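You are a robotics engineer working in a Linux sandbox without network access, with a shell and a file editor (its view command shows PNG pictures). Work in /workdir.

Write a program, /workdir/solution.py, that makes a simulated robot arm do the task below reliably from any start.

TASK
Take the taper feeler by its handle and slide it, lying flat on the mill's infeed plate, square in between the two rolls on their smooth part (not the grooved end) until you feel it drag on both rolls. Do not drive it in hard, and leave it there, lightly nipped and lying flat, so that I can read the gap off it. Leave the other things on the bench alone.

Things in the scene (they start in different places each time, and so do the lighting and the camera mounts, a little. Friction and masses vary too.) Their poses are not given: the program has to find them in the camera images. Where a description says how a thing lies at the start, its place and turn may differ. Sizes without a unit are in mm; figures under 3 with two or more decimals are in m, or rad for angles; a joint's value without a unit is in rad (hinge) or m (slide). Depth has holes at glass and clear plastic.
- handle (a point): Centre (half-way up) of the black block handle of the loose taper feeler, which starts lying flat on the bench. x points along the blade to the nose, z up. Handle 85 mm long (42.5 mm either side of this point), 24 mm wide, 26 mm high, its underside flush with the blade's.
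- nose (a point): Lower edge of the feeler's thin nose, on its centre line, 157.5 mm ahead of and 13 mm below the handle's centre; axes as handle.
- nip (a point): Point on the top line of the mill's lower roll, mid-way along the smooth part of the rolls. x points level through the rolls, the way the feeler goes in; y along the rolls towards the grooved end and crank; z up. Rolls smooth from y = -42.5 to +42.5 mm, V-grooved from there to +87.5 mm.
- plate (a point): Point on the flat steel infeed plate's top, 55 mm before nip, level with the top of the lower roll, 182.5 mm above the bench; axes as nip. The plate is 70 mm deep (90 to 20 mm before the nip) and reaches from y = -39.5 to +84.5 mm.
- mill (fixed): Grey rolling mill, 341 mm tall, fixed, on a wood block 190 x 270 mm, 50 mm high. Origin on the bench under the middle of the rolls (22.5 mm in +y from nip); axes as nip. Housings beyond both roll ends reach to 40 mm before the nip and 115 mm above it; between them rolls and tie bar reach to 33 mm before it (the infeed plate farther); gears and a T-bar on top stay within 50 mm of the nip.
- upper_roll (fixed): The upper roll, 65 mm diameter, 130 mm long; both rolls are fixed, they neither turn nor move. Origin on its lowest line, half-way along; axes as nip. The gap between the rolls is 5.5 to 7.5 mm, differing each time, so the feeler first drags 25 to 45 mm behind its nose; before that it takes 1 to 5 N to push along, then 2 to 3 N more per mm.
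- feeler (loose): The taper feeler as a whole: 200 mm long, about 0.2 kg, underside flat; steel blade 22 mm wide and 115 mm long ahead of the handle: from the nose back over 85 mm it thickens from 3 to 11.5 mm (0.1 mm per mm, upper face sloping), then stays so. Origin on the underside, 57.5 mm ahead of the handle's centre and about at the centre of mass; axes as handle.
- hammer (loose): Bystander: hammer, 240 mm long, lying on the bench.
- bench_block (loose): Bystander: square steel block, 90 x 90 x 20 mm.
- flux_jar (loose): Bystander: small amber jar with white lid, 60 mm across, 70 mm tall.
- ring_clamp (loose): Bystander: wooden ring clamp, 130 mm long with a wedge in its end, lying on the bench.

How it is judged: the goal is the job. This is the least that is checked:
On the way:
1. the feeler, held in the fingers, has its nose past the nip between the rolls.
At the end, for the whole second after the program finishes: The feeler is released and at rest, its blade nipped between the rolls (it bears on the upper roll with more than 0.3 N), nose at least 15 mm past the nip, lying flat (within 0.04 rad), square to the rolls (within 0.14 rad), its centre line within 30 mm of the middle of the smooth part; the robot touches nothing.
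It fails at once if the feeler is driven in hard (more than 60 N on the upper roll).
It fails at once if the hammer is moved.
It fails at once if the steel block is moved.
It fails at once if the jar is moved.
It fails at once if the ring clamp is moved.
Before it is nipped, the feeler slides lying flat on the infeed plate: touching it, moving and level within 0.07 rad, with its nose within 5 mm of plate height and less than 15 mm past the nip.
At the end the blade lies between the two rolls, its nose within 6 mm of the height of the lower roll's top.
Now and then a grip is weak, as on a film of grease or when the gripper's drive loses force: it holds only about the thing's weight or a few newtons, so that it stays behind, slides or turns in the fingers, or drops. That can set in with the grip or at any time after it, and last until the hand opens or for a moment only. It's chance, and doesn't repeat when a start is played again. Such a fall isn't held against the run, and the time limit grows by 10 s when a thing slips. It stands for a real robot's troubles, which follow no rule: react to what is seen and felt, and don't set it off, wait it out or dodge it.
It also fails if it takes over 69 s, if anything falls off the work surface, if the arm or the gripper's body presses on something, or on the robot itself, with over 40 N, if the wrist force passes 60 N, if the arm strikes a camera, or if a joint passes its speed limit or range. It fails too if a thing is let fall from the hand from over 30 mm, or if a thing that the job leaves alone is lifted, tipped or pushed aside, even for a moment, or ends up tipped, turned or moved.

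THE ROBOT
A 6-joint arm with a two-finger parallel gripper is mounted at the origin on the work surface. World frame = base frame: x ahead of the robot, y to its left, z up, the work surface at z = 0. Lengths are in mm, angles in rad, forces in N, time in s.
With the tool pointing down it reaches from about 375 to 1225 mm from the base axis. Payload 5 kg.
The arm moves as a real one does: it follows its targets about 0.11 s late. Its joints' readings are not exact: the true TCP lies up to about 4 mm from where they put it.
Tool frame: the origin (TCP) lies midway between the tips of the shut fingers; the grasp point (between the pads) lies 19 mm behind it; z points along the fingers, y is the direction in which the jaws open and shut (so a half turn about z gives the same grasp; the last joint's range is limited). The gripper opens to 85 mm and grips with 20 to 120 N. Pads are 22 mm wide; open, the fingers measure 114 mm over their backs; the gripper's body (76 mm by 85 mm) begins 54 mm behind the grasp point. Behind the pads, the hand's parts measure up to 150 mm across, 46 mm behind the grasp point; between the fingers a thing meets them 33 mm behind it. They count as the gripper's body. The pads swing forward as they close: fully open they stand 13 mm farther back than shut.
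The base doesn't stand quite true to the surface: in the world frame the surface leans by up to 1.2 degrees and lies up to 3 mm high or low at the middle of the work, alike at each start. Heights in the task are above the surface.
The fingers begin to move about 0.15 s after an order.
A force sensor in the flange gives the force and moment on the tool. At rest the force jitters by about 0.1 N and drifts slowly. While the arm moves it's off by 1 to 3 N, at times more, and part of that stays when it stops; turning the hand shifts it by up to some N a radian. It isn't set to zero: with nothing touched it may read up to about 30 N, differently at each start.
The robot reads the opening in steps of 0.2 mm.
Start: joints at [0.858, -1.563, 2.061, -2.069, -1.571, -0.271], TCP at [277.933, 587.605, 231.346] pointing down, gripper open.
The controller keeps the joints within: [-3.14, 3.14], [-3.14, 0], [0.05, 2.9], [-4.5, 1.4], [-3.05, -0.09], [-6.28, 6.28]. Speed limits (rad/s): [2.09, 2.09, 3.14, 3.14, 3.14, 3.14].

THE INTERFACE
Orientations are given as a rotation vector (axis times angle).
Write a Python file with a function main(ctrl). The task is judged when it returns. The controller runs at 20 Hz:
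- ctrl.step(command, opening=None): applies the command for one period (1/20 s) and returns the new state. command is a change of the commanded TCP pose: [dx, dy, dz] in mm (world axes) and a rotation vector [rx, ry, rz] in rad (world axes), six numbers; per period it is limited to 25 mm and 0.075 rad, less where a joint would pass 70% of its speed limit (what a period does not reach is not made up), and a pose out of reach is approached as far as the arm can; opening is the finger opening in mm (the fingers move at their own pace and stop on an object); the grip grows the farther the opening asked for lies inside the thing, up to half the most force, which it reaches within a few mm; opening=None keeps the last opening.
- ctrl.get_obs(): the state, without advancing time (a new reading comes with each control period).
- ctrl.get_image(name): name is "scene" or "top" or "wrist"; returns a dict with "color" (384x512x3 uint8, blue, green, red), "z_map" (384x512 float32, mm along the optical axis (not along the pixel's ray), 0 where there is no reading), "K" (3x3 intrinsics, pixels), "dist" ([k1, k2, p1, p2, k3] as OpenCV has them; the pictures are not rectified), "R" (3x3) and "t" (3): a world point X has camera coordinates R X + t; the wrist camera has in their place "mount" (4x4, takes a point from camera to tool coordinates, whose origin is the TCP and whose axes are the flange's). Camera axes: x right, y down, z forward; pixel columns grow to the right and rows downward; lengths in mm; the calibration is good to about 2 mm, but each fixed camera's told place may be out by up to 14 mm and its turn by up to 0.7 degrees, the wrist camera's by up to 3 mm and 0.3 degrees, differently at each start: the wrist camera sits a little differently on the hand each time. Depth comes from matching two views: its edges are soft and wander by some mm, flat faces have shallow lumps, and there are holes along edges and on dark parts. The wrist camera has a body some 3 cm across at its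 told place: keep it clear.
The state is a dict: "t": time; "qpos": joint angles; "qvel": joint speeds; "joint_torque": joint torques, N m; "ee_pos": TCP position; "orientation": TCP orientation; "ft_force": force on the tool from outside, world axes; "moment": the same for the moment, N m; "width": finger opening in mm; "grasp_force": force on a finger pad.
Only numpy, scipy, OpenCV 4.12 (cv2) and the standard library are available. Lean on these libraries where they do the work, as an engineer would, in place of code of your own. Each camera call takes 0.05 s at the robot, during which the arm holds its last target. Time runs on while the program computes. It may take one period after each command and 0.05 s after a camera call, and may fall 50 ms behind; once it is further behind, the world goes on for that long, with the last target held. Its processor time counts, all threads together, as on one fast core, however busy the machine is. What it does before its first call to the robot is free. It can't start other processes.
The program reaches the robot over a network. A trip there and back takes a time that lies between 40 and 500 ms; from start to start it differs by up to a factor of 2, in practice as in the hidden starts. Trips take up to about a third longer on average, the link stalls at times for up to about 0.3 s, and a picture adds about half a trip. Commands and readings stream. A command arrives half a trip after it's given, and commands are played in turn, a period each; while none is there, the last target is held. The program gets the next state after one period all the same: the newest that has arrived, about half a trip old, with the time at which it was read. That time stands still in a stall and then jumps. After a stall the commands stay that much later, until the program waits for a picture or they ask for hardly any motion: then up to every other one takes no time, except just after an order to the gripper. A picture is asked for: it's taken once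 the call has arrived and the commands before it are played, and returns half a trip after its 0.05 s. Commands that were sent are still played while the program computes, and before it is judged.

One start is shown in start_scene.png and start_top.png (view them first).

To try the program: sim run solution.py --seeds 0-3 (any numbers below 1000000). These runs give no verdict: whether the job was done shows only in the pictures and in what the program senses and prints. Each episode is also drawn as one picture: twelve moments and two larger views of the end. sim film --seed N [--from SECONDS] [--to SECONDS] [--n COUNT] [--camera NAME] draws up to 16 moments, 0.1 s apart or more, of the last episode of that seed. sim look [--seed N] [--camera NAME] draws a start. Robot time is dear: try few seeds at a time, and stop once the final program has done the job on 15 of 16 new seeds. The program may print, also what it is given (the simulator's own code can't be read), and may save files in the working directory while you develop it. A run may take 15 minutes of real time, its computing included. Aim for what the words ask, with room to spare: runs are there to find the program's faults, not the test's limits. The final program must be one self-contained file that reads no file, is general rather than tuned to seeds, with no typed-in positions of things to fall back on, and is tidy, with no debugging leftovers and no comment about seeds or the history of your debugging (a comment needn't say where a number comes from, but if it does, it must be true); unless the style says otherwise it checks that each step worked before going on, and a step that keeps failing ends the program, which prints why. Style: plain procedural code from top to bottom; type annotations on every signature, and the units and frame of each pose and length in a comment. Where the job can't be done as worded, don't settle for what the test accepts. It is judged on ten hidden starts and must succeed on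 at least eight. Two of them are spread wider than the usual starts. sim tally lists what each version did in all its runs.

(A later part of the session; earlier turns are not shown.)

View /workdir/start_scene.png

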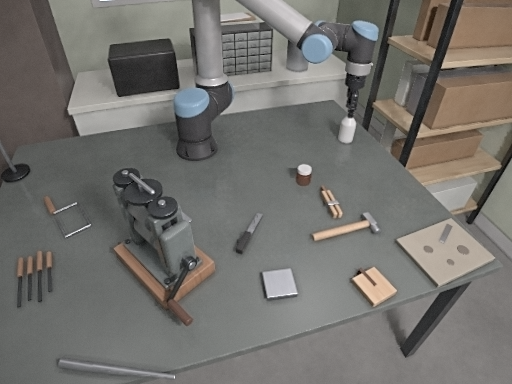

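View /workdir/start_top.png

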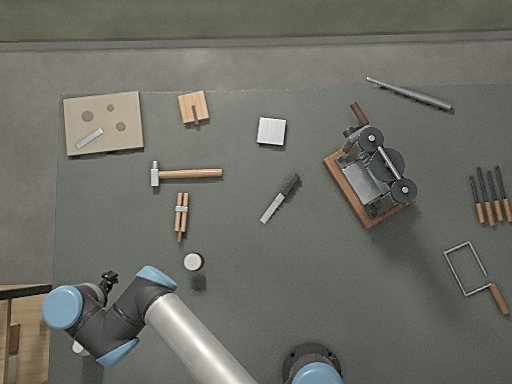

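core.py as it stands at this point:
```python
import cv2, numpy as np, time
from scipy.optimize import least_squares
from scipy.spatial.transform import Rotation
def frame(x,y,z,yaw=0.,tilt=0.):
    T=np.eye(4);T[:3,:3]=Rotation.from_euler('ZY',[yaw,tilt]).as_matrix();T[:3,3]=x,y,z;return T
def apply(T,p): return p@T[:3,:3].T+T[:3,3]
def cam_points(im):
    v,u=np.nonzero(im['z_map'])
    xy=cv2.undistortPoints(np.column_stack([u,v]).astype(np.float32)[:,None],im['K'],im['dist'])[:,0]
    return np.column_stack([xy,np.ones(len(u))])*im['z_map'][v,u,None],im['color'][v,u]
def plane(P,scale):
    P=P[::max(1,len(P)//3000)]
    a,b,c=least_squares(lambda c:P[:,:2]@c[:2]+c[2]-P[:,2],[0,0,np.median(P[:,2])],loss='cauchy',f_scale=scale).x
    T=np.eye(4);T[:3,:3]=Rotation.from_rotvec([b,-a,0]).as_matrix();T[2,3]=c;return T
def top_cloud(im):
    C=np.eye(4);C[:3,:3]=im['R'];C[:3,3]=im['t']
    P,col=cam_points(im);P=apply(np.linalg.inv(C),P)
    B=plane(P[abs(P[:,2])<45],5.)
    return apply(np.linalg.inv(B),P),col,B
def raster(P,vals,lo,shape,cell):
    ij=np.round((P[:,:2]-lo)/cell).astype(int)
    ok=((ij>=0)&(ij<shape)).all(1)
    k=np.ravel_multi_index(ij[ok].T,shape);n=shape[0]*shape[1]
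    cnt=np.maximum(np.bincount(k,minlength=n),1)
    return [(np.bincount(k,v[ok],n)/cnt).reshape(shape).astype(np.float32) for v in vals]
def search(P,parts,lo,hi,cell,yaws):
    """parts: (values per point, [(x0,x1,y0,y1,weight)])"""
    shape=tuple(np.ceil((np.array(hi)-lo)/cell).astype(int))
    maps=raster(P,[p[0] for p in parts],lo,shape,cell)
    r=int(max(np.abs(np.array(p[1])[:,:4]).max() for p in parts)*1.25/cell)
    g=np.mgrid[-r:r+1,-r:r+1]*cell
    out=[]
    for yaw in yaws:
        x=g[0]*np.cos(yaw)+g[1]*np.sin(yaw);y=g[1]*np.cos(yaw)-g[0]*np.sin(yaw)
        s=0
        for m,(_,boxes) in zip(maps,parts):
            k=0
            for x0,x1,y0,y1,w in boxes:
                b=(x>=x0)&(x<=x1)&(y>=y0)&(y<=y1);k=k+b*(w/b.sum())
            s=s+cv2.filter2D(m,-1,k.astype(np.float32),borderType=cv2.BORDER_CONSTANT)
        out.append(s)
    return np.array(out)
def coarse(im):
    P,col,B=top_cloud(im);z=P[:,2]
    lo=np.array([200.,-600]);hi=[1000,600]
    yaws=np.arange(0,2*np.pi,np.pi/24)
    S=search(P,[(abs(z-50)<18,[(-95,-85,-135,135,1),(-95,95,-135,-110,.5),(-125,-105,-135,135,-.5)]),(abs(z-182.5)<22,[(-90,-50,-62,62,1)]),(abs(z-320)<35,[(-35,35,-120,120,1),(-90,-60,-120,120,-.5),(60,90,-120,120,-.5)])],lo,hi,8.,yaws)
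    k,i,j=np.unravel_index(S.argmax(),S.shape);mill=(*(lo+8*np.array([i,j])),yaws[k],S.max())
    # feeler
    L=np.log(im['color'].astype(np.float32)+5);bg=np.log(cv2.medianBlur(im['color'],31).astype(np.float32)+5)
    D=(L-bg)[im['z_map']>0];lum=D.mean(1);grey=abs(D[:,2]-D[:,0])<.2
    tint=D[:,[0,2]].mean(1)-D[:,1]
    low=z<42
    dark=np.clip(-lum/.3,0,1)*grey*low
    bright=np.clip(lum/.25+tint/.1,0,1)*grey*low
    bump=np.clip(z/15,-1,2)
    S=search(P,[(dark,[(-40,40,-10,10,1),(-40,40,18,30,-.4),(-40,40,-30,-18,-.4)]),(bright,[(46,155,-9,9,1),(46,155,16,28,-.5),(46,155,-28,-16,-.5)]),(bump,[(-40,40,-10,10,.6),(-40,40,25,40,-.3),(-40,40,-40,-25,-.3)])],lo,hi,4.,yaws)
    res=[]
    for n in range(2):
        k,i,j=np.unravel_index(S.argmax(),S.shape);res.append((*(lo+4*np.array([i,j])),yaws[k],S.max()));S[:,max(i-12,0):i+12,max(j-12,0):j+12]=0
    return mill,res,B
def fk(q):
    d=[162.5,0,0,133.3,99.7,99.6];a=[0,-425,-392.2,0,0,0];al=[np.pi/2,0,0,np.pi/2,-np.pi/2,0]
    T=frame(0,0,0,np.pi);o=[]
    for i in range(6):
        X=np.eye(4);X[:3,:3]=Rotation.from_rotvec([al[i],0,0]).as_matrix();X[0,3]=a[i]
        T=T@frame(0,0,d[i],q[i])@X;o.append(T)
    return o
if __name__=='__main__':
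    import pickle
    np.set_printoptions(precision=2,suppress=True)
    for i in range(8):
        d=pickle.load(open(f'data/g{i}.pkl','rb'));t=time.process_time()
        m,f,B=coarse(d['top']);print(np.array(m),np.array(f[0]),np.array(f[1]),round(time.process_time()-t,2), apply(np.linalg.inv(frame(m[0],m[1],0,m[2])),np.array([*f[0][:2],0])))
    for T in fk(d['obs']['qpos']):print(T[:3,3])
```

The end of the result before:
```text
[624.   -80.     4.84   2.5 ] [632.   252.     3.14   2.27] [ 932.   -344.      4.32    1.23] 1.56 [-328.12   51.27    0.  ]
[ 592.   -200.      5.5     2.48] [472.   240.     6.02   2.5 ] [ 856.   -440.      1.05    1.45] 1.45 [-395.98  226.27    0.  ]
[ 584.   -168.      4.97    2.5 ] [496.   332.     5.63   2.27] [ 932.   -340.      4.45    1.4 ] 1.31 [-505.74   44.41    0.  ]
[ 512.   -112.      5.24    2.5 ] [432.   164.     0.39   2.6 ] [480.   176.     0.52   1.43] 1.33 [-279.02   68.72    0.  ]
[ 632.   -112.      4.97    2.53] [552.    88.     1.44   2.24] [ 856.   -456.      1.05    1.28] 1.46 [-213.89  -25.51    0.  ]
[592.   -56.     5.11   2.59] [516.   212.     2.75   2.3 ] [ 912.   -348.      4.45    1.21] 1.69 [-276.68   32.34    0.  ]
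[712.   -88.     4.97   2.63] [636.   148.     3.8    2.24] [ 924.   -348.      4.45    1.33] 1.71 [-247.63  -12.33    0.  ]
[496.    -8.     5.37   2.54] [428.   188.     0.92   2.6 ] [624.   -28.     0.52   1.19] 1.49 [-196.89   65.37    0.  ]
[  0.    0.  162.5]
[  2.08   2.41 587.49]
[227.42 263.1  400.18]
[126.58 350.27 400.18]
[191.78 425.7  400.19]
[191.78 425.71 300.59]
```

```bash
cd /workdir; cat > cap.py <<'E'
import sys;sys.path.insert(0,'/workdir')
import numpy as np,pickle,glob
exec(open('/workdir/core.py').read().split("if __name__")[0])
def pose(o):
    T=np.eye(4);T[:3,:3]=Rotation.from_rotvec(o['orientation']).as_matrix();T[:3,3]=o['ee_pos'];return T
DOWN=np.diag([-1.,1,-1,1])
def move(ctrl,G):
    for _ in range(2):
        T=pose(ctrl.get_obs());d=np.r_[G[:3,3]-T[:3,3],Rotation.from_matrix(G[:3,:3]@T[:3,:3].T).as_rotvec()]
        if np.linalg.norm(d[:3])<.5 and np.linalg.norm(d[3:])<.003:break
        n=int(max(np.linalg.norm(d[:3])/13,np.linalg.norm(d[3:])/.045,6))
        for s in np.diff((1-np.cos(np.linspace(0,np.pi,n+1)))/2):log.append(ctrl.step(d*s))
        for _ in range(10):log.append(ctrl.step(np.zeros(6)))
log=[]
def main(ctrl):
    top=ctrl.get_image('top');m,f,B=coarse(top);f=f[0]
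    M=frame(m[0],m[1],0,m[2])@frame(0,-22.5,182.5);F=frame(f[0],f[1],0,f[2]);ims=[]
    def shot(G):
        move(ctrl,G);im=ctrl.get_image('wrist');im['obs']=ctrl.step(np.zeros(6));ims.append(im);print(im['obs']['t'],im['obs']['qpos'])
    shot(M@frame(-140,0,100,0,-.6)@DOWN)
    shot(F@frame(20,0,260)@DOWN)
    shot(F@frame(20,0,150)@DOWN)
    shot(F@frame(10,0,70)@DOWN)
    n=len(glob.glob('/workdir/data/c*.pkl'))
    pickle.dump(dict(top=top,ims=ims,M=M,F=F,log=log),open(f'/workdir/data/c{n}.pkl','wb'))
E
sim run cap.py --seeds 1;sim run cap.py --seeds 2
cat > an3.py <<'E'
import pickle,cv2,numpy as np
from core import *
def pose(o):
    T=np.eye(4);T[:3,:3]=Rotation.from_rotvec(o['orientation']).as_matrix();T[:3,3]=o['ee_pos'];return T
rows=[]
for n in (0,1):
    d=pickle.load(open(f'data/c{n}.pkl','rb'));a=[];b=[]
    for k,im in enumerate(d['ims']):
        P,_=cam_points(im);P=apply(pose(im['obs'])@im['mount'],P)
        z=np.full((384,512),np.nan);z[im['z_map']>0]=P[:,2]
        lo,hi=(160,220) if k==0 else (-8,35)
        v=cv2.applyColorMap(np.clip((np.nan_to_num(z)-lo)/(hi-lo)*255,0,255).astype(np.uint8),cv2.COLORMAP_TURBO);v[np.isnan(z)]=0
        a.append(im['color']);b.append(v)
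        Q=P[abs(P[:,2])<15];B=plane(Q,1.);print(n,k,len(Q),B[:3,2],B[2,3], apply(np.linalg.inv(B),np.array([550,100,0.]))[2])
    rows+=[np.hstack(a),np.hstack(b)]
cv2.imwrite('m.png',np.vstack(rows))
E
python3 an3.py
```

View /workdir/m.png

```text
seed 1: ran (9.87 s, 0.36 s of it while the program computed)
  peaks (forces smoothed over 0.04 s; joint_speed as a share of its limit): {'wrist_N': 3.6, 'joint_speed': 0.52}
  printed:
    4.0917 [-0.50561016 -2.06172412  2.54577242 -2.63650099 -1.72736327 -2.90875502]
    6.2083 [ 0.12061856 -1.77818093  2.19451335 -1.98712674 -1.57079729 -2.7591765 ]
    7.3833 [ 0.12061507 -1.65874455  2.32227563 -2.2343275  -1.57079422 -2.75917721]
    8.4583 [ 0.12797191 -1.54346272  2.40640912 -2.43373294 -1.57079766 -2.75182515]
seed 1 drawn, picture: /workdir/pics/film_9_1.png
1 run
seed 2: ran (10.05 s, 0.31 s of it while the program computed)
  peaks (forces smoothed over 0.04 s; joint_speed as a share of its limit): {'wrist_N': 3.61, 'joint_speed': 0.34}
  printed:
    3.95 [-0.11445116 -1.80935231  2.33009598 -2.33780763 -2.12367782 -2.01724683]
    6.1583 [ 0.26603074 -1.66824281  2.10423865 -2.00679468 -1.57079864 -2.22105916]
    7.4167 [ 0.2660338  -1.55464336  2.22328591 -2.23942931 -1.57079441 -2.22106103]
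    8.575 [ 0.27991942 -1.44376906  2.29410667 -2.42113625 -1.57079848 -2.2071704 ]
seed 2 drawn, picture: /workdir/pics/film_10_2.png
1 run
0 0 85048 [0.0072233  0.00198426 0.99997194] 3.9305553545519802 0.24079337561663294
0 1 147621 [ 4.88903480e-03 -6.41305075e-05  9.99988047e-01] 2.9489992149508386 -0.2664078776809804
0 2 153769 [ 4.65062430e-03 -2.42486488e-04  9.99989156e-01] 3.241935832828246 -0.7083059638917355
0 3 155830 [ 4.85872012e-03 -8.59332477e-05  9.99988193e-01] 3.6439040205839914 -0.9801582570727843
1 0 77816 [ 2.51773449e-03 -8.77389756e-04  9.99996446e-01] 4.209192719695209 -2.9121627653542337
1 1 148147 [ 0.00424714 -0.00407603  0.99998267] 3.2215065298905685 -1.2931254225309663
1 2 147061 [ 0.00394437 -0.00397139  0.99998433] 2.859939162507734 -1.087628138892277
1 3 151992 [ 0.00440026 -0.00402972  0.9999822 ] 2.9191683001605204 -0.9019462702416408
```

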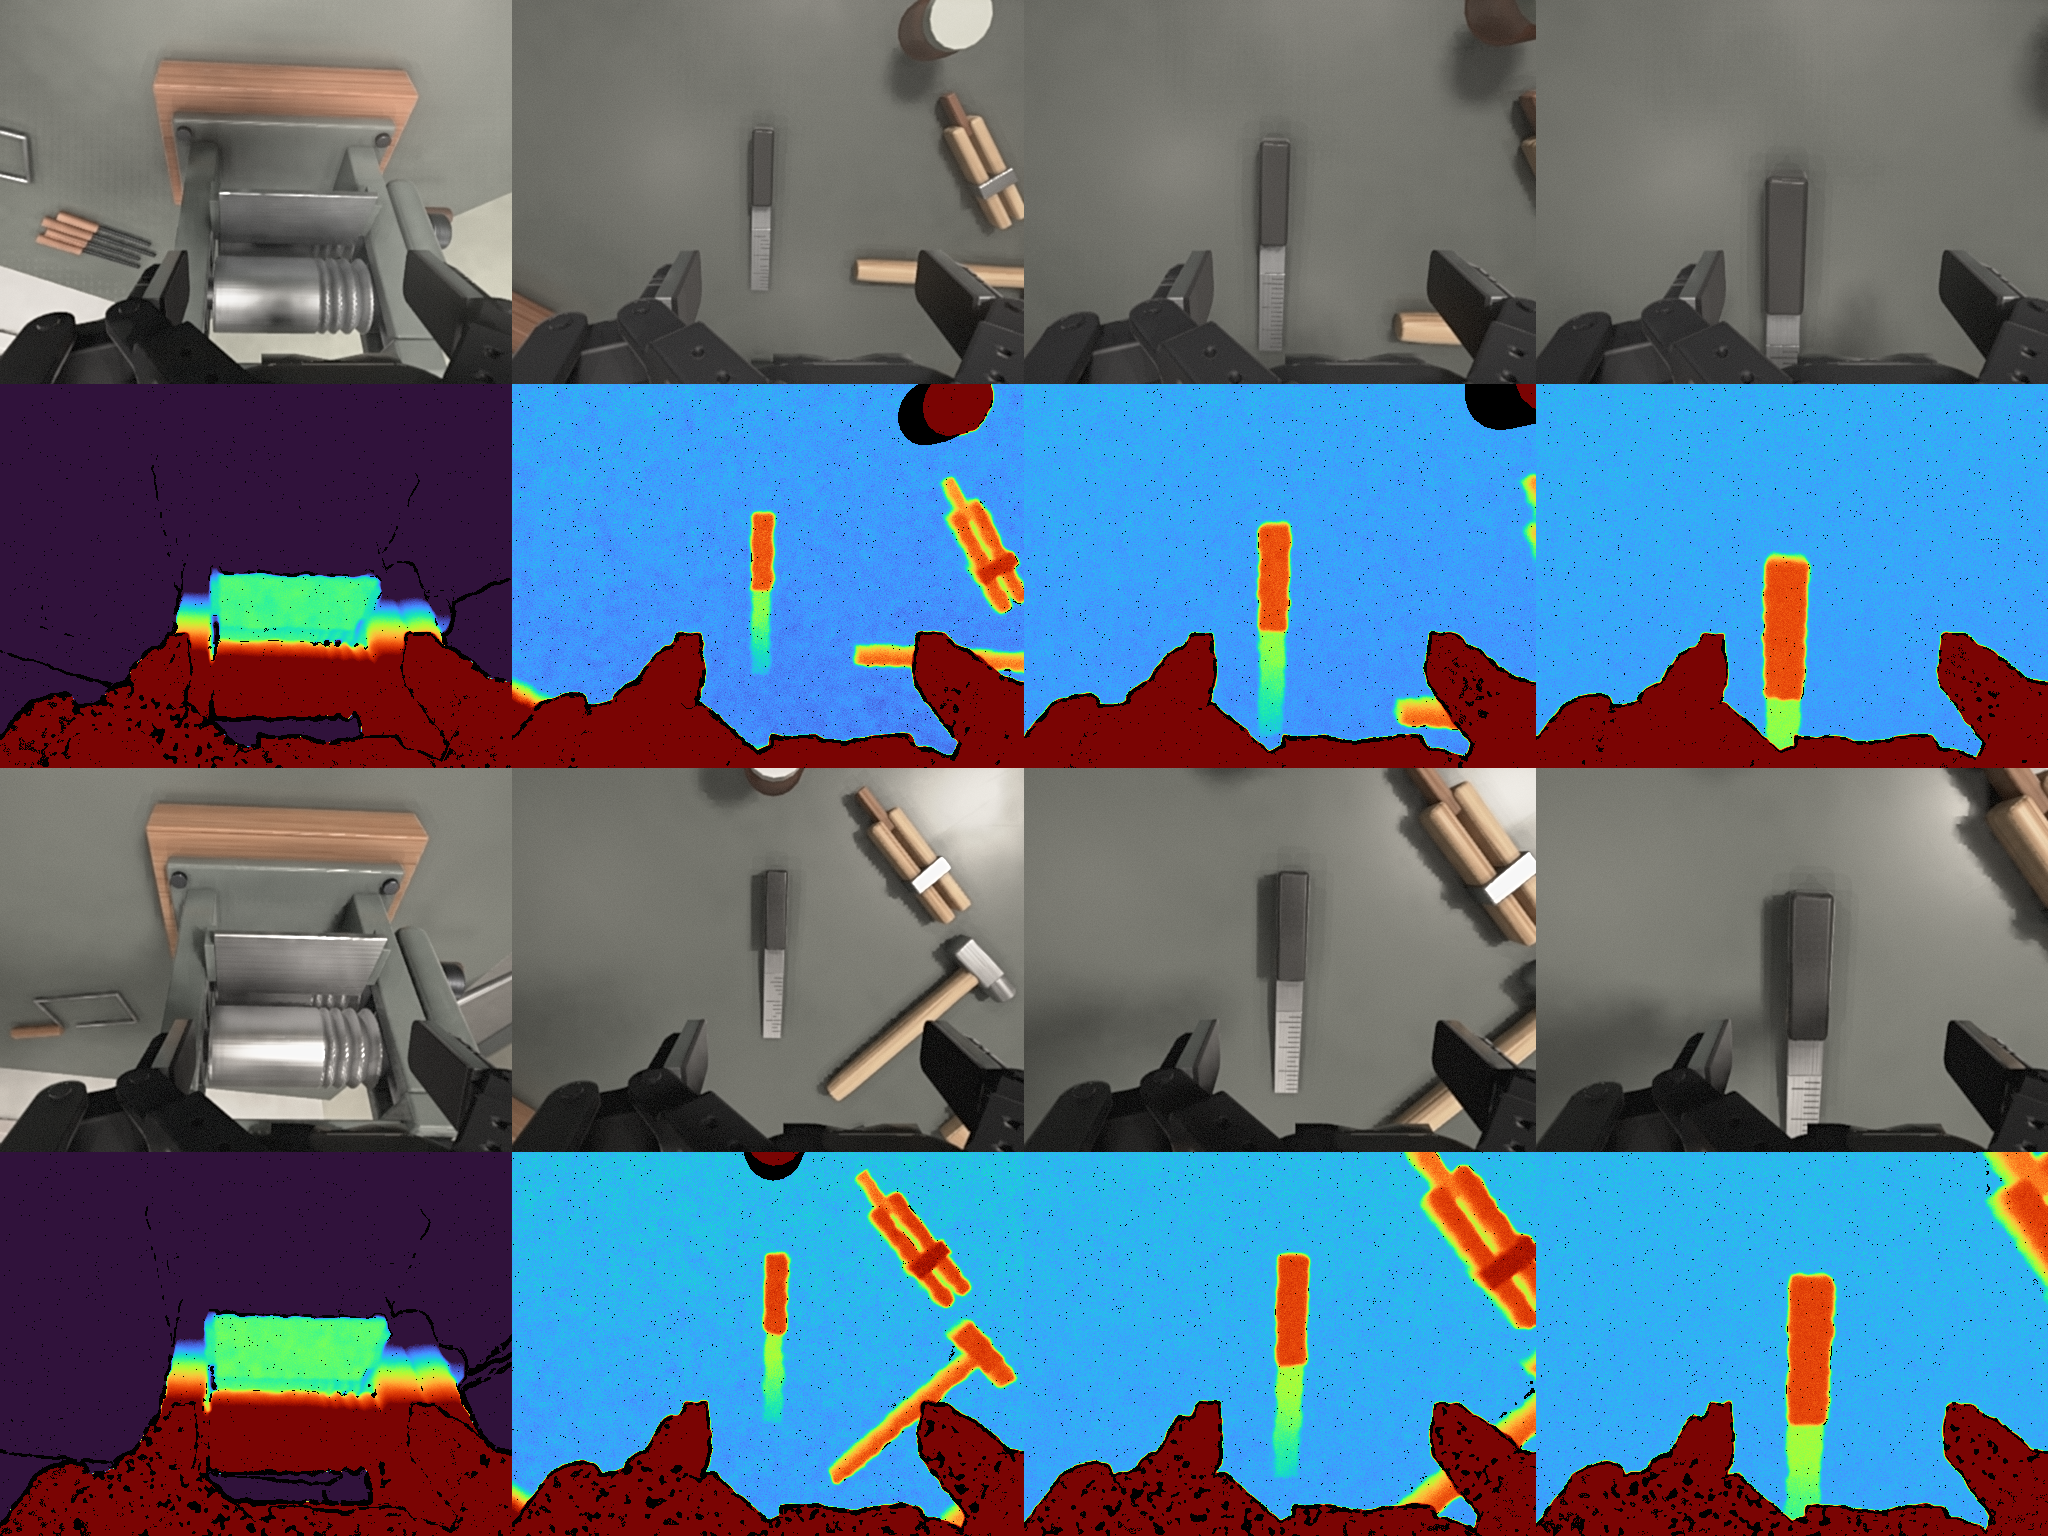

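```bash
cd /workdir; cat > an4.py <<'E'
import pickle,cv2,numpy as np
from core import *
from scipy.special import expit
np.set_printoptions(precision=3,suppress=True,linewidth=170)
def pose(o):
    T=np.eye(4);T[:3,:3]=Rotation.from_rotvec(o['orientation']).as_matrix();T[:3,3]=o['ee_pos'];return T
inv=np.linalg.inv
pics=[]
for n in (0,1):
    d=pickle.load(open(f'data/c{n}.pkl','rb'))
    if n==0:
        for o in d['log'][-75::2]:print(o['t'],o['ee_pos'],o['ft_force'],o['moment'])
    im=d['ims'][0];P,_=cam_points(im);P=apply(inv(d['M'])@pose(im['obs'])@im['mount'],P)
    v=np.zeros((600,1200,3),np.uint8)
    for p in P[abs(P[:,1])<20]: cv2.circle(v,(int(400+3*p[0]),int(350-3*p[2])),0,(255,255,255))
    for p in P[abs(P[:,2]-3)<6]: cv2.circle(v,(int(1000+3*p[0]),int(350-3*p[1])),0,(255,255,255))
    pics.append(v)
cv2.imwrite('m.png',np.vstack(pics))
E
python3 an4.py; python3 -c "import matplotlib"
```

View /workdir/m.png

```text
3.6667 [ 477.065 -116.912  282.479] [ 2.232 -5.355 -5.36 ] [ 0.674  0.762 -0.016]
3.7667 [ 477.085 -116.923  282.492] [ 2.16  -5.27  -5.618] [ 0.676  0.772 -0.008]
4.1417 [ 477.095 -116.913  282.502] [ 2.137 -5.139 -5.399] [ 0.686  0.778 -0.008]
4.2417 [ 477.098 -116.898  282.503] [ 2.172 -5.258 -5.334] [ 0.67   0.772 -0.017]
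4.3417 [ 477.137 -115.312  282.328] [ 1.42  -6.745 -5.104] [ 0.58   0.801 -0.057]
4.4417 [ 477.464 -107.285  281.705] [ 1.744 -8.026 -4.414] [ 0.527  0.788 -0.074]
4.5417 [478.244 -90.786 280.597] [ 2.6   -7.438 -4.069] [ 0.489  0.763 -0.063]
4.6417 [479.427 -66.269 279.026] [ 3.233 -7.799 -4.503] [ 0.444  0.717 -0.037]
4.7417 [480.92  -34.978 277.062] [ 3.053 -6.966 -4.74 ] [ 0.387  0.66  -0.028]
4.8417 [482.559   1.324 274.81 ] [ 2.647 -6.405 -4.811] [ 0.338  0.577 -0.   ]
4.9417 [484.258  40.745 272.377] [ 2.222 -7.099 -4.341] [0.258 0.469 0.023]
5.0417 [485.905  81.152 269.88 ] [ 0.998 -5.792 -4.92 ] [0.22  0.367 0.039]
5.1417 [487.425 120.356 267.437] [ 2.895 -6.424 -4.264] [0.186 0.254 0.061]
5.2417 [488.749 156.259 265.16 ] [ 2.762 -4.563 -6.589] [0.139 0.14  0.078]
5.3417 [489.837 186.921 263.179] [ 1.628 -6.511 -5.358] [0.117 0.032 0.078]
5.4417 [490.655 210.685 261.617] [ 2.935 -5.192 -5.492] [ 0.106 -0.037  0.078]
5.5417 [491.171 226.268 260.573] [ 3.637 -5.258 -4.912] [ 0.104 -0.104  0.068]
5.6417 [491.365 233.111 260.164] [ 2.548 -5.517 -5.562] [ 0.021 -0.102  0.081]
5.7417 [491.36  234.589 259.997] [ 2.012 -5.99  -5.098] [-0.064 -0.086  0.069]
5.8417 [491.327 234.802 259.982] [ 2.39  -6.579 -5.08 ] [-0.077 -0.084  0.071]
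5.9417 [491.321 234.826 259.993] [ 1.993 -6.356 -5.008] [-0.08  -0.088  0.074]
6.3083 [491.317 234.824 259.996] [ 2.141 -6.504 -4.927] [-0.078 -0.074  0.074]
6.4083 [491.467 234.85  259.171] [ 1.96  -5.995 -3.074] [-0.083 -0.057  0.067]
6.5083 [492.264 234.983 245.826] [ 2.712 -6.354 -1.701] [-0.078 -0.086  0.071]
6.6083 [492.539 235.021 212.431] [ 1.803 -5.648 -5.4  ] [-0.072 -0.107  0.072]
6.7083 [491.672 234.868 174.967] [ 0.731 -7.783 -5.81 ] [-0.065 -0.108  0.061]
6.8083 [490.59  234.681 154.309] [ 2.201 -5.219 -8.474] [-0.079 -0.044  0.058]
6.9083 [490.905 234.742 150.283] [ 2.137 -5.91  -5.721] [-0.081 -0.095  0.064]
7.0083 [491.21  234.803 149.951] [ 2.733 -5.958 -4.907] [-0.072 -0.088  0.06 ]
7.1083 [491.294 234.82  149.973] [ 2.681 -5.719 -4.823] [-0.071 -0.085  0.063]
7.4833 [491.315 234.824 149.999] [ 2.505 -5.901 -4.937] [-0.077 -0.079  0.059]
7.5833 [491.394 234.906 148.92 ] [ 2.237 -6.178 -2.858] [-0.11  -0.078  0.061]
7.6833 [490.428 235.636 132.643] [ 2.818 -7.689 -1.002] [-0.079 -0.157  0.065]
7.7833 [486.024 236.64   98.613] [ 1.947 -7.304 -5.496] [-0.051 -0.101  0.068]
7.8833 [481.694 237.07   75.344] [ 1.751 -5.861 -8.527] [-0.078  0.005  0.072]
7.9833 [481.262 237.286  70.416] [ 2.611 -6.276 -4.838] [-0.068 -0.07   0.063]
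8.0833 [481.528 237.381  69.951] [ 2.524 -6.029 -4.5  ] [-0.072 -0.083  0.062]
8.1833 [481.627 237.406  69.966] [ 2.802 -5.946 -4.542] [-0.074 -0.08   0.064]
Traceback (most recent call last):
  File "<string>", line 1, in <module>
    import matplotlib
ModuleNotFoundError: No module named 'matplotlib'
```

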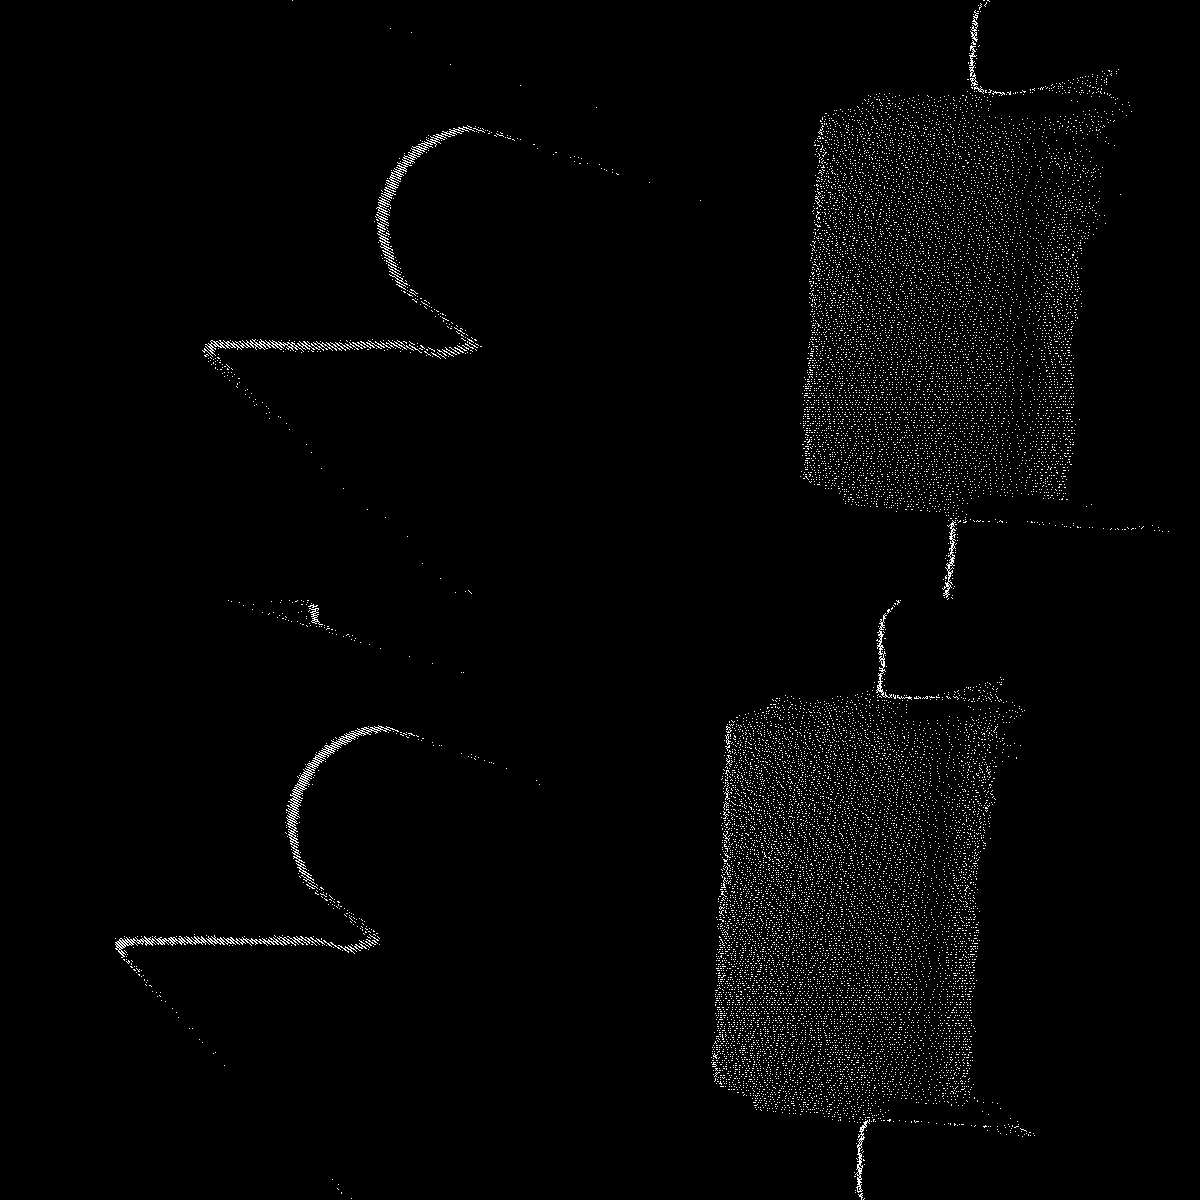

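```bash
cd /workdir; cat > solution.py <<'E'
"""Slide the taper feeler between the rolls of the mill and leave it lightly nipped.

Units: mm, rad, N, N m, s. A pose is a 4x4 matrix that takes points from the named
frame to the world (robot base) frame, unless a comment says otherwise. Frames:
  bench   on the bench surface, z along its normal
  nip     on top of the lower roll, mid-way along the smooth part; x in, z up
  feeler  on the underside, below the handle's centre; x to the nose, z up
  hand    at the TCP; z back along the fingers, x away from the wrist camera
"""
from typing import Any, Optional

import cv2
import numpy as np
from numpy.linalg import inv, norm
from scipy.optimize import least_squares
from scipy.spatial.transform import Rotation
from scipy.special import expit

Array = np.ndarray
Box = tuple[float, float, float, float, float]  # x0, x1, y0, y1 (mm), weight

# The feeler, mm in the feeler frame.
HANDLE_END = 42.5
HANDLE_WIDTH = 24.0
HANDLE_HEIGHT = 26.0
NOSE_X = 157.5
GRIP_X, GRIP_Z = 8.0, 5.0  # where the TCP goes

# The mill, mm in the nip frame.
PLATE_HEIGHT = 182.5  # above the bench
PLATE_MID_Y = 22.5
PLATE_FRONT_X = -90.0
ROLL_RADIUS = 32.5

# The gripper's openings, mm.
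OPEN_WIDE, OPEN_NARROW, SHUT = 85.0, 50.0, 10.0

TOOL_TO_HAND = np.diag([-1.0, 1.0, -1.0, 1.0])  # a half turn about the jaws' axis
STILL = np.zeros(6)


# ---------------------------------------------------------------- geometry

def frame(x: float, y: float, z: float, yaw: float = 0.0, pitch: float = 0.0) -> Array:
    """Pose at x, y, z (mm in the parent frame); positive pitch (rad) is nose down."""
    pose = np.eye(4)
    pose[:3, :3] = Rotation.from_euler("ZY", [yaw, pitch]).as_matrix()
    pose[:3, 3] = x, y, z
    return pose


def transform(pose: Array, points: Array) -> Array:
    """Points (mm) in the pose's frame, expressed in its parent frame."""
    return points @ pose[:3, :3].T + pose[:3, 3]


def heading(pose: Array) -> float:
    """Direction (rad) of the pose's x axis about its parent's z axis."""
    return float(np.arctan2(pose[1, 0], pose[0, 0]))


def turn_between(start: Array, end: Array) -> Array:
    """Rotation vector (rad, world axes) that turns one pose into the other."""
    return Rotation.from_matrix(end[:3, :3] @ start[:3, :3].T).as_rotvec()


def hand_pose(state: dict) -> Array:
    """World pose of the hand frame in a robot state."""
    tool = frame(*state["ee_pos"])
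    tool[:3, :3] = Rotation.from_rotvec(state["orientation"]).as_matrix()
    return tool @ TOOL_TO_HAND


def thin(points: Array, count: int) -> Array:
    """An even sample of about `count` points."""
    return points[::max(1, len(points) // count)]


# ---------------------------------------------------------------- perception

def camera_points(image: dict) -> Array:
    """Points (mm, camera frame) of all pixels that have a depth, in row order."""
    rows, cols = np.nonzero(image["z_map"])
    pixels = np.column_stack([cols, rows]).astype(np.float32)[:, None]
    rays = cv2.undistortPoints(pixels, image["K"], image["dist"])[:, 0]
    return np.column_stack([rays, np.ones(len(rays))]) * image["z_map"][rows, cols, None]


def wrist_view(ctrl: Any) -> tuple[Array, Array]:
    """The wrist camera's points (mm, hand frame) and the hand's world pose."""
    image = ctrl.get_image("wrist")
    hand = hand_pose(ctrl.step(STILL))
    return transform(TOOL_TO_HAND @ image["mount"], camera_points(image)), hand


def fit_bench(points: Array, noise: float) -> Array:
    """World pose of the bench from world points whose depth noise is `noise` mm."""
    low = thin(points[abs(points[:, 2]) < 45.0], 3000)
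    if len(low) < 500:
        raise RuntimeError("the bench is not in view")
    slope_x, slope_y, height = least_squares(
        lambda c: low[:, :2] @ c[:2] + c[2] - low[:, 2],
        [0.0, 0.0, np.median(low[:, 2])], loss="cauchy", f_scale=noise).x
    bench = frame(0.0, 0.0, height)
    bench[:3, :3] = Rotation.from_rotvec([slope_y, -slope_x, 0.0]).as_matrix()
    return bench


def match_plan(points: Array, layers: list[tuple[Array, list[Box]]], area: Array,
               cell: float, yaws: Array) -> tuple[Array, float]:
    """Best pose and score of a plan-view template, in the frame of `points`.

    A layer is a value per point and the boxes (template frame) in which that value
    is averaged. `area` is [[x0, y0], [x1, y1]] and `cell` the grid step, in mm.
    """
    shape = tuple(np.ceil((area[1] - area[0]) / cell).astype(int))
    cells = np.round((points[:, :2] - area[0]) / cell).astype(int)
    inside = ((cells >= 0) & (cells < shape)).all(axis=1)
    index, size = np.ravel_multi_index(cells[inside].T, shape), int(np.prod(shape))
    count = np.maximum(np.bincount(index, minlength=size), 1)
    scores = np.zeros((len(yaws), *shape), np.float32)
    for values, boxes in layers:
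        plan = (np.bincount(index, values[inside], size) / count).reshape(shape).astype(np.float32)
        reach = int(np.hypot(*abs(np.array(boxes)[:, :4]).max(axis=0).reshape(2, 2).max(axis=1)) / cell)
        u, v = np.mgrid[-reach:reach + 1, -reach:reach + 1] * cell
        for score, yaw in zip(scores, yaws):
            x, y = u * np.cos(yaw) + v * np.sin(yaw), v * np.cos(yaw) - u * np.sin(yaw)
            kernel = np.zeros(u.shape, np.float32)
            for x0, x1, y0, y1, weight in boxes:
                box = (x >= x0) & (x <= x1) & (y >= y0) & (y <= y1)
                kernel[box] += weight / box.sum()
            score += cv2.filter2D(plan, -1, kernel, borderType=cv2.BORDER_CONSTANT)
    k, i, j = np.unravel_index(scores.argmax(), scores.shape)
    return frame(area[0, 0] + cell * i, area[0, 1] + cell * j, 0.0, yaws[k]), float(scores.max())


def top_points(image: dict) -> Array:
    """The top camera's points, mm in world x and y, with z above the bench."""
    points = (camera_points(image) - image["t"]) @ image["R"]
    return transform(inv(fit_bench(points, 5.0)), points)


WORK_AREA = np.array([[150.0, -700.0], [1100.0, 700.0]])  # mm, world x and y
ALL_YAWS = np.arange(0.0, 2 * np.pi, np.pi / 24)


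def spot_mill(image: dict) -> Array:
    """Rough world pose of the nip, from the mill's heights in the top picture."""
    points = top_points(image)
    z = points[:, 2]
    block = abs(z - 50) < 18, [(-95, -85, -135, 135, 1), (-95, 95, -135, -110, 0.5),
                               (-125, -105, -135, 135, -0.5)]
    plate = abs(z - PLATE_HEIGHT) < 22, [(-90, -50, -62, 62, 1)]
    gears = abs(z - 320) < 35, [(-35, 35, -120, 120, 1), (-90, -60, -120, 120, -0.5),
                                (60, 90, -120, 120, -0.5)]
    mill, score = match_plan(points, [block, plate, gears], WORK_AREA, 8.0, ALL_YAWS)
    if score < 1.5:
        raise RuntimeError("the top camera does not show the mill")
    return mill @ frame(0.0, -PLATE_MID_Y, PLATE_HEIGHT)


def spot_feeler(image: dict) -> Array:
    """Rough world pose of the feeler: a dark raised bar with a bright one ahead."""
    points = top_points(image)
    colour = image["color"]
    contrast = np.log((colour + 5.0) / (cv2.medianBlur(colour, 31) + 5.0))[image["z_map"] > 0]
    blue, green, red = contrast.T
    light, tint = contrast.mean(axis=1), (blue + red) / 2 - green
    grey = (abs(red - blue) < 0.2) & (points[:, 2] < 42)
    dark = np.clip(-light / 0.3, 0, 1) * grey, [
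        (-40, 40, -10, 10, 1), (-40, 40, 18, 30, -0.4), (-40, 40, -30, -18, -0.4)]
    steel = np.clip(light / 0.25 + tint / 0.1, 0, 1) * grey, [
        (46, 155, -9, 9, 1), (46, 155, 16, 28, -0.5), (46, 155, -28, -16, -0.5)]
    raised = np.clip(points[:, 2] / 15, -1, 2), [
        (-40, 40, -10, 10, 0.6), (-40, 40, 25, 40, -0.3), (-40, 40, -40, -25, -0.3)]
    return match_plan(points, [dark, steel, raised], WORK_AREA, 4.0, ALL_YAWS)[0]


def fit_nip(points: Array, guess: Array) -> Array:
    """World pose of the nip from world points of the plate and the upper roll."""
    nip = fit_bench(points, 1.0) @ frame(*guess[:2, 3], PLATE_HEIGHT, heading(guess))
    local = transform(inv(nip), points)
    local = local[abs(local[:, 2]) < 6.0]
    plate = np.ones(len(local)), [(-90, -50, -39.5, 84.5, 1), (-110, -92, -39.5, 84.5, -0.5),
                                  (-90, -50, -60, -42, -0.3), (-90, -50, 87, 105, -0.3)]
    shift, score = match_plan(local, [plate], np.array([[-160.0, -130.0], [70.0, 180.0]]),
                              3.0, np.arange(-0.24, 0.25, 0.03))
    if score < 0.6:
        raise RuntimeError("the wrist camera does not show the infeed plate")
    nip = nip @ shift

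    x, y, z = (local := transform(inv(nip), points)).T
    flat = local[(abs(x + 60) < 20) & (abs(y - PLATE_MID_Y) < 50) & (abs(z) < 6)]
    roll = local[(abs(x + 20) < 25) & (abs(y) < 35) & (abs(z - 42) < 20)]
    front = local[(abs(x + 70) < 12) & (abs(y - PLATE_MID_Y) < 80) & (abs(z) < 6)]
    if min(len(flat), len(roll)) < 200:
        raise RuntimeError("the wrist camera does not show the rolls")
    roll = thin(roll, 1500)
    fit = least_squares(
        lambda c: np.hypot(roll[:, 0] + c[1] * roll[:, 1] - c[0], roll[:, 2] - c[2]) - ROLL_RADIUS,
        [0.0, 0.0, 39.0], loss="soft_l1", f_scale=0.5)
    if np.median(abs(fit.fun)) > 1.5:
        raise RuntimeError("what the wrist camera shows is not the upper roll")
    side = np.percentile(front[:, 1], [2, 98]).mean() - PLATE_MID_Y
    print("nip", score, fit.x, side, np.median(flat[:, 2]), np.median(abs(fit.fun)))
    return nip @ frame(fit.x[0], side, np.median(flat[:, 2]), fit.x[1])


def feeler_relief(points: Array) -> Array:
    """Height (mm) of the feeler, with soft edges, under points in the feeler frame."""
    x, y = points[:, 0], points[:, 1]
    blade = np.minimum(3.0 + 0.1 * (NOSE_X - x), 11.5) * expit((NOSE_X - x) / 1.2)
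    profile = blade + (HANDLE_HEIGHT - blade) * expit((HANDLE_END - x) / 1.2)
    return profile * expit((x + HANDLE_END) / 1.2) * expit((HANDLE_WIDTH / 2 - abs(y)) / 1.2)


def fit_feeler(points: Array, guess: Array) -> Optional[Array]:
    """World pose of the feeler lying flat near the guess, from world points."""
    feeler = fit_bench(points, 1.0) @ frame(*guess[:2, 3], 0.0, heading(guess))
    local = transform(inv(feeler), points)
    local = local[local[:, 2] < 40.0]
    z = local[:, 2]
    top = abs(z - HANDLE_HEIGHT) < 6, [(-42, 42, -11, 11, 1)]
    blade = abs(z - 9) < 5, [(46, 130, -10, 10, 1)]
    bare = abs(z) < 3, [(-42, 130, 17, 25, 0.5), (-42, 130, -25, -17, 0.5)]
    shift, _ = match_plan(local, [top, blade, bare], np.array([[-110.0, -100.0], [200.0, 100.0]]),
                          3.0, np.arange(-0.3, 0.31, 0.05))
    feeler = feeler @ shift
    local = transform(inv(shift), local)
    near = thin(local[(abs(local[:, 0] - 57.5) < 112) & (abs(local[:, 1]) < 22)], 3000)
    if len(near) < 500:
        return None

    def misfit(c: Array) -> Array:
        return feeler_relief(transform(inv(frame(c[0], c[1], 0.0, c[2])), near)) - near[:, 2]

    fit = least_squares(misfit, np.zeros(3), loss="soft_l1", x_scale=[1.0, 1.0, 0.01])
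    print("feeler", shift[:2, 3], fit.x, np.mean(abs(fit.fun)))
    if np.mean(abs(fit.fun)) > 2.0:
        return None
    return feeler @ frame(fit.x[0], fit.x[1], 0.0, fit.x[2])


def feeler_in_hand(ctrl: Any) -> Optional[Array]:
    """Pose of the feeler in the hand frame, from its handle's top; None if not seen."""
    points, _ = wrist_view(ctrl)
    return None


# ---------------------------------------------------------------- motion

def rest(ctrl: Any, periods: int, opening: Optional[float] = None) -> Array:
    """Hold still; returns the mean force (N) and moment (N m), world axes."""
    states = [ctrl.step(STILL, opening) for _ in range(periods)]
    return np.mean([np.r_[s["ft_force"], s["moment"]] for s in states], axis=0)


def settle(ctrl: Any) -> dict:
    """Wait until all commands sent are played and the arm stands; returns the state."""
    state = ctrl.step(STILL)
    sent, calm = state["t"], 0
    while calm < 2 and state["t"] < sent + 2.0:
        before, state = state, ctrl.step(STILL)
        if state["t"] > before["t"]:
            slow = norm(state["ee_pos"] - before["ee_pos"]) < 0.15 and abs(state["qvel"]).max() < 0.02
            calm = calm + 1 if slow and state["t"] > sent + 0.25 else 0
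    return state


def path_to(start: Array, goal: Array, wrist_angle: float, speed: float) -> list[Array]:
    """Commands for a smooth straight move between hand poses at a mean speed in mm/s."""
    spin = (heading(goal) - heading(start) + np.pi) % (2 * np.pi) - np.pi
    if abs(wrist_angle - spin) > 5.4:
        spin -= np.sign(spin) * 2 * np.pi
    lean = turn_between(frame(0, 0, 0, spin) @ start, goal)
    shift = goal[:3, 3] - start[:3, 3]
    seconds = max(norm(shift) / speed, np.hypot(spin, norm(lean)) / 0.9, 0.12 * norm(shift) ** 0.4, 0.2)
    share = (1 - np.cos(np.linspace(0, np.pi, int(seconds * 20) + 2)))[:, None] / 2
    turned = Rotation.from_rotvec(share * lean) * Rotation.from_rotvec(share * [0, 0, spin])
    return list(np.hstack([np.diff(share, axis=0) * shift, (turned[1:] * turned[:-1].inv()).as_rotvec()]))


def move(ctrl: Any, goal: Array, speed: float = 280.0, opening: Optional[float] = None,
         force_limit: float = 20.0) -> bool:
    """Move the hand to a world pose; False if it met something on the way."""
    state = ctrl.get_obs()
    for _ in range(3):
        free = state["ft_force"]
        for command in path_to(hand_pose(state), goal, state["qpos"][5], speed):
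            if norm(ctrl.step(command, opening)["ft_force"] - free) > force_limit:
                settle(ctrl)
                return False
        state = settle(ctrl)
        hand = hand_pose(state)
        if norm(hand[:3, 3] - goal[:3, 3]) < 1.0 and norm(turn_between(hand, goal)) < 0.005:
            return True
    return False


def main(ctrl: Any) -> None:
    np.set_printoptions(precision=3, suppress=True, linewidth=160)
    top = ctrl.get_image("top")
    nip, feeler = spot_mill(top), spot_feeler(top)
    print(move(ctrl, nip @ frame(-140, 0, 100, 0, -0.6)))
    points, hand = wrist_view(ctrl)
    nip = fit_nip(transform(hand, points), nip)
    print(move(ctrl, feeler @ frame(10, 0, 210)))
    points, hand = wrist_view(ctrl)
    feeler = fit_feeler(transform(hand, points), feeler)
    print(move(ctrl, feeler @ frame(GRIP_X, 0, 45), opening=OPEN_NARROW))
    print(move(ctrl, feeler @ frame(GRIP_X, 0, GRIP_Z), 60))
    rest(ctrl, 20, SHUT)
    feeler_in_hand(ctrl)
    print(move(ctrl, feeler @ frame(GRIP_X, 0, 35), 60))
    feeler_in_hand(ctrl)
    print(move(ctrl, feeler @ frame(GRIP_X, 0, 210)))
    L = NOSE_X - GRIP_X
    print(move(ctrl, nip @ frame(-115 - L, 0, 20)))
    feeler_in_hand(ctrl)
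    print(move(ctrl, nip @ frame(-60 - L, 0, GRIP_Z + 7, 0, 0.01)))
    print("touch", ctrl.get_obs()["t"])
    zero = rest(ctrl, 6)
    for i in range(100):
        s = ctrl.step(np.r_[-0.12 * nip[:3, 2], 0, 0, 0])
        if -(s["moment"] - zero[3:]) @ nip[:3, 1] > 0.1: break
    rest(ctrl, 10)
    feeler_in_hand(ctrl)
    for i in range(100):
        s = ctrl.step(np.r_[0.75 * nip[:3, 0], 0, 0, 0])
    rest(ctrl, 10)
    feeler_in_hand(ctrl)
    zero = rest(ctrl, 4)
    for i in range(200):
        s = ctrl.step(np.r_[0.2 * nip[:3, 0], 0, 0, 0])
        if -(s["ft_force"] - zero[:3]) @ nip[:3, 0] > 5: break
    rest(ctrl, 20)
    feeler_in_hand(ctrl)
    rest(ctrl, 20, OPEN_NARROW)
    feeler_in_hand(ctrl)
    rest(ctrl, 40)
    feeler_in_hand(ctrl)
    rest(ctrl, 20, SHUT)
    for i in range(40):
        s = ctrl.step(np.r_[-0.15 * nip[:3, 0], 0, 0, 0])
    rest(ctrl, 20, OPEN_NARROW)
    ctrl.nip = nip
E
cat > rec.py <<'E'
import pickle,glob,numpy as np
class Rec:
    def __init__(s,c): s.c=c;s.log=[];s.ims=[];s.nip=None
    def step(s,cmd,opening=None):
        o=s.c.step(cmd,opening);s.log.append((np.array(cmd),opening,o));return o
    def get_obs(s): return s.c.get_obs()
    def get_image(s,n):
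        im=s.c.get_image(n);s.ims.append((n,len(s.log),im));return im
def main(ctrl):
    r=Rec(ctrl)
    try: G['main'](r)
    finally:
        n=len(glob.glob('/workdir/data/r*.pkl'));print('record',n)
        pickle.dump(dict(log=r.log,ims=r.ims,nip=r.nip),open(f'/workdir/data/r{n}.pkl','wb'))
G={'__name__':'sol'};exec(open('/workdir/solution.py').read(),G)
E
cat > t1.py <<'E'
from solution import *
import pickle
for n in (0,1):
    d=pickle.load(open(f'data/c{n}.pkl','rb'))
    W=[transform(hand_pose(im['obs'])@TOOL_TO_HAND@im['mount'],camera_points(im)) for im in d['ims']]
    print(fit_nip(W[0],spot_mill(d['top']))[:3,3])
    g=spot_feeler(d['top'])
    for w in W[1:3]:
        f=fit_feeler(w,g);print(f[:3,3],heading(f))
E
python3 t1.py
```

```text
nip 0.8186891674995422 [ 7.19124757e-01 -3.02497417e-02  4.13271287e+01] -1.0234165597822127 1.3505353100945001 0.5050098495019988
[ 588.61264495 -240.34839992  183.98534193]
feeler [ 22. -19.] [ 0.1733534  -0.07468741 -0.02277497] 1.057619086083701
[494.47495455 211.83672491   0.55809049] -0.2845770796002451
feeler [ 25. -19.] [-3.37564052  0.21055076 -0.02413296] 1.185916147274779
[494.0197808  212.25416189   1.02626491] -0.2859346520477588
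nip 0.8583829402923584 [2.10862000e+00 2.44345197e-02 3.85817415e+01] 0.10999646638113347 0.2446647130358599 0.4544401478683753
[ 549.86824068 -173.09653296  185.43903273]
feeler [  1. -10.] [-1.71672267  1.86346761 -0.01737911] 1.0539175737389728
[492.47679591 325.98251448   2.46204819] -0.6718760453027581
feeler [  1. -10.] [-1.9494646   1.85885078 -0.01949145] 1.0026265819815487
[492.2896811  326.12026646   2.25658386] -0.6739881510608275
```

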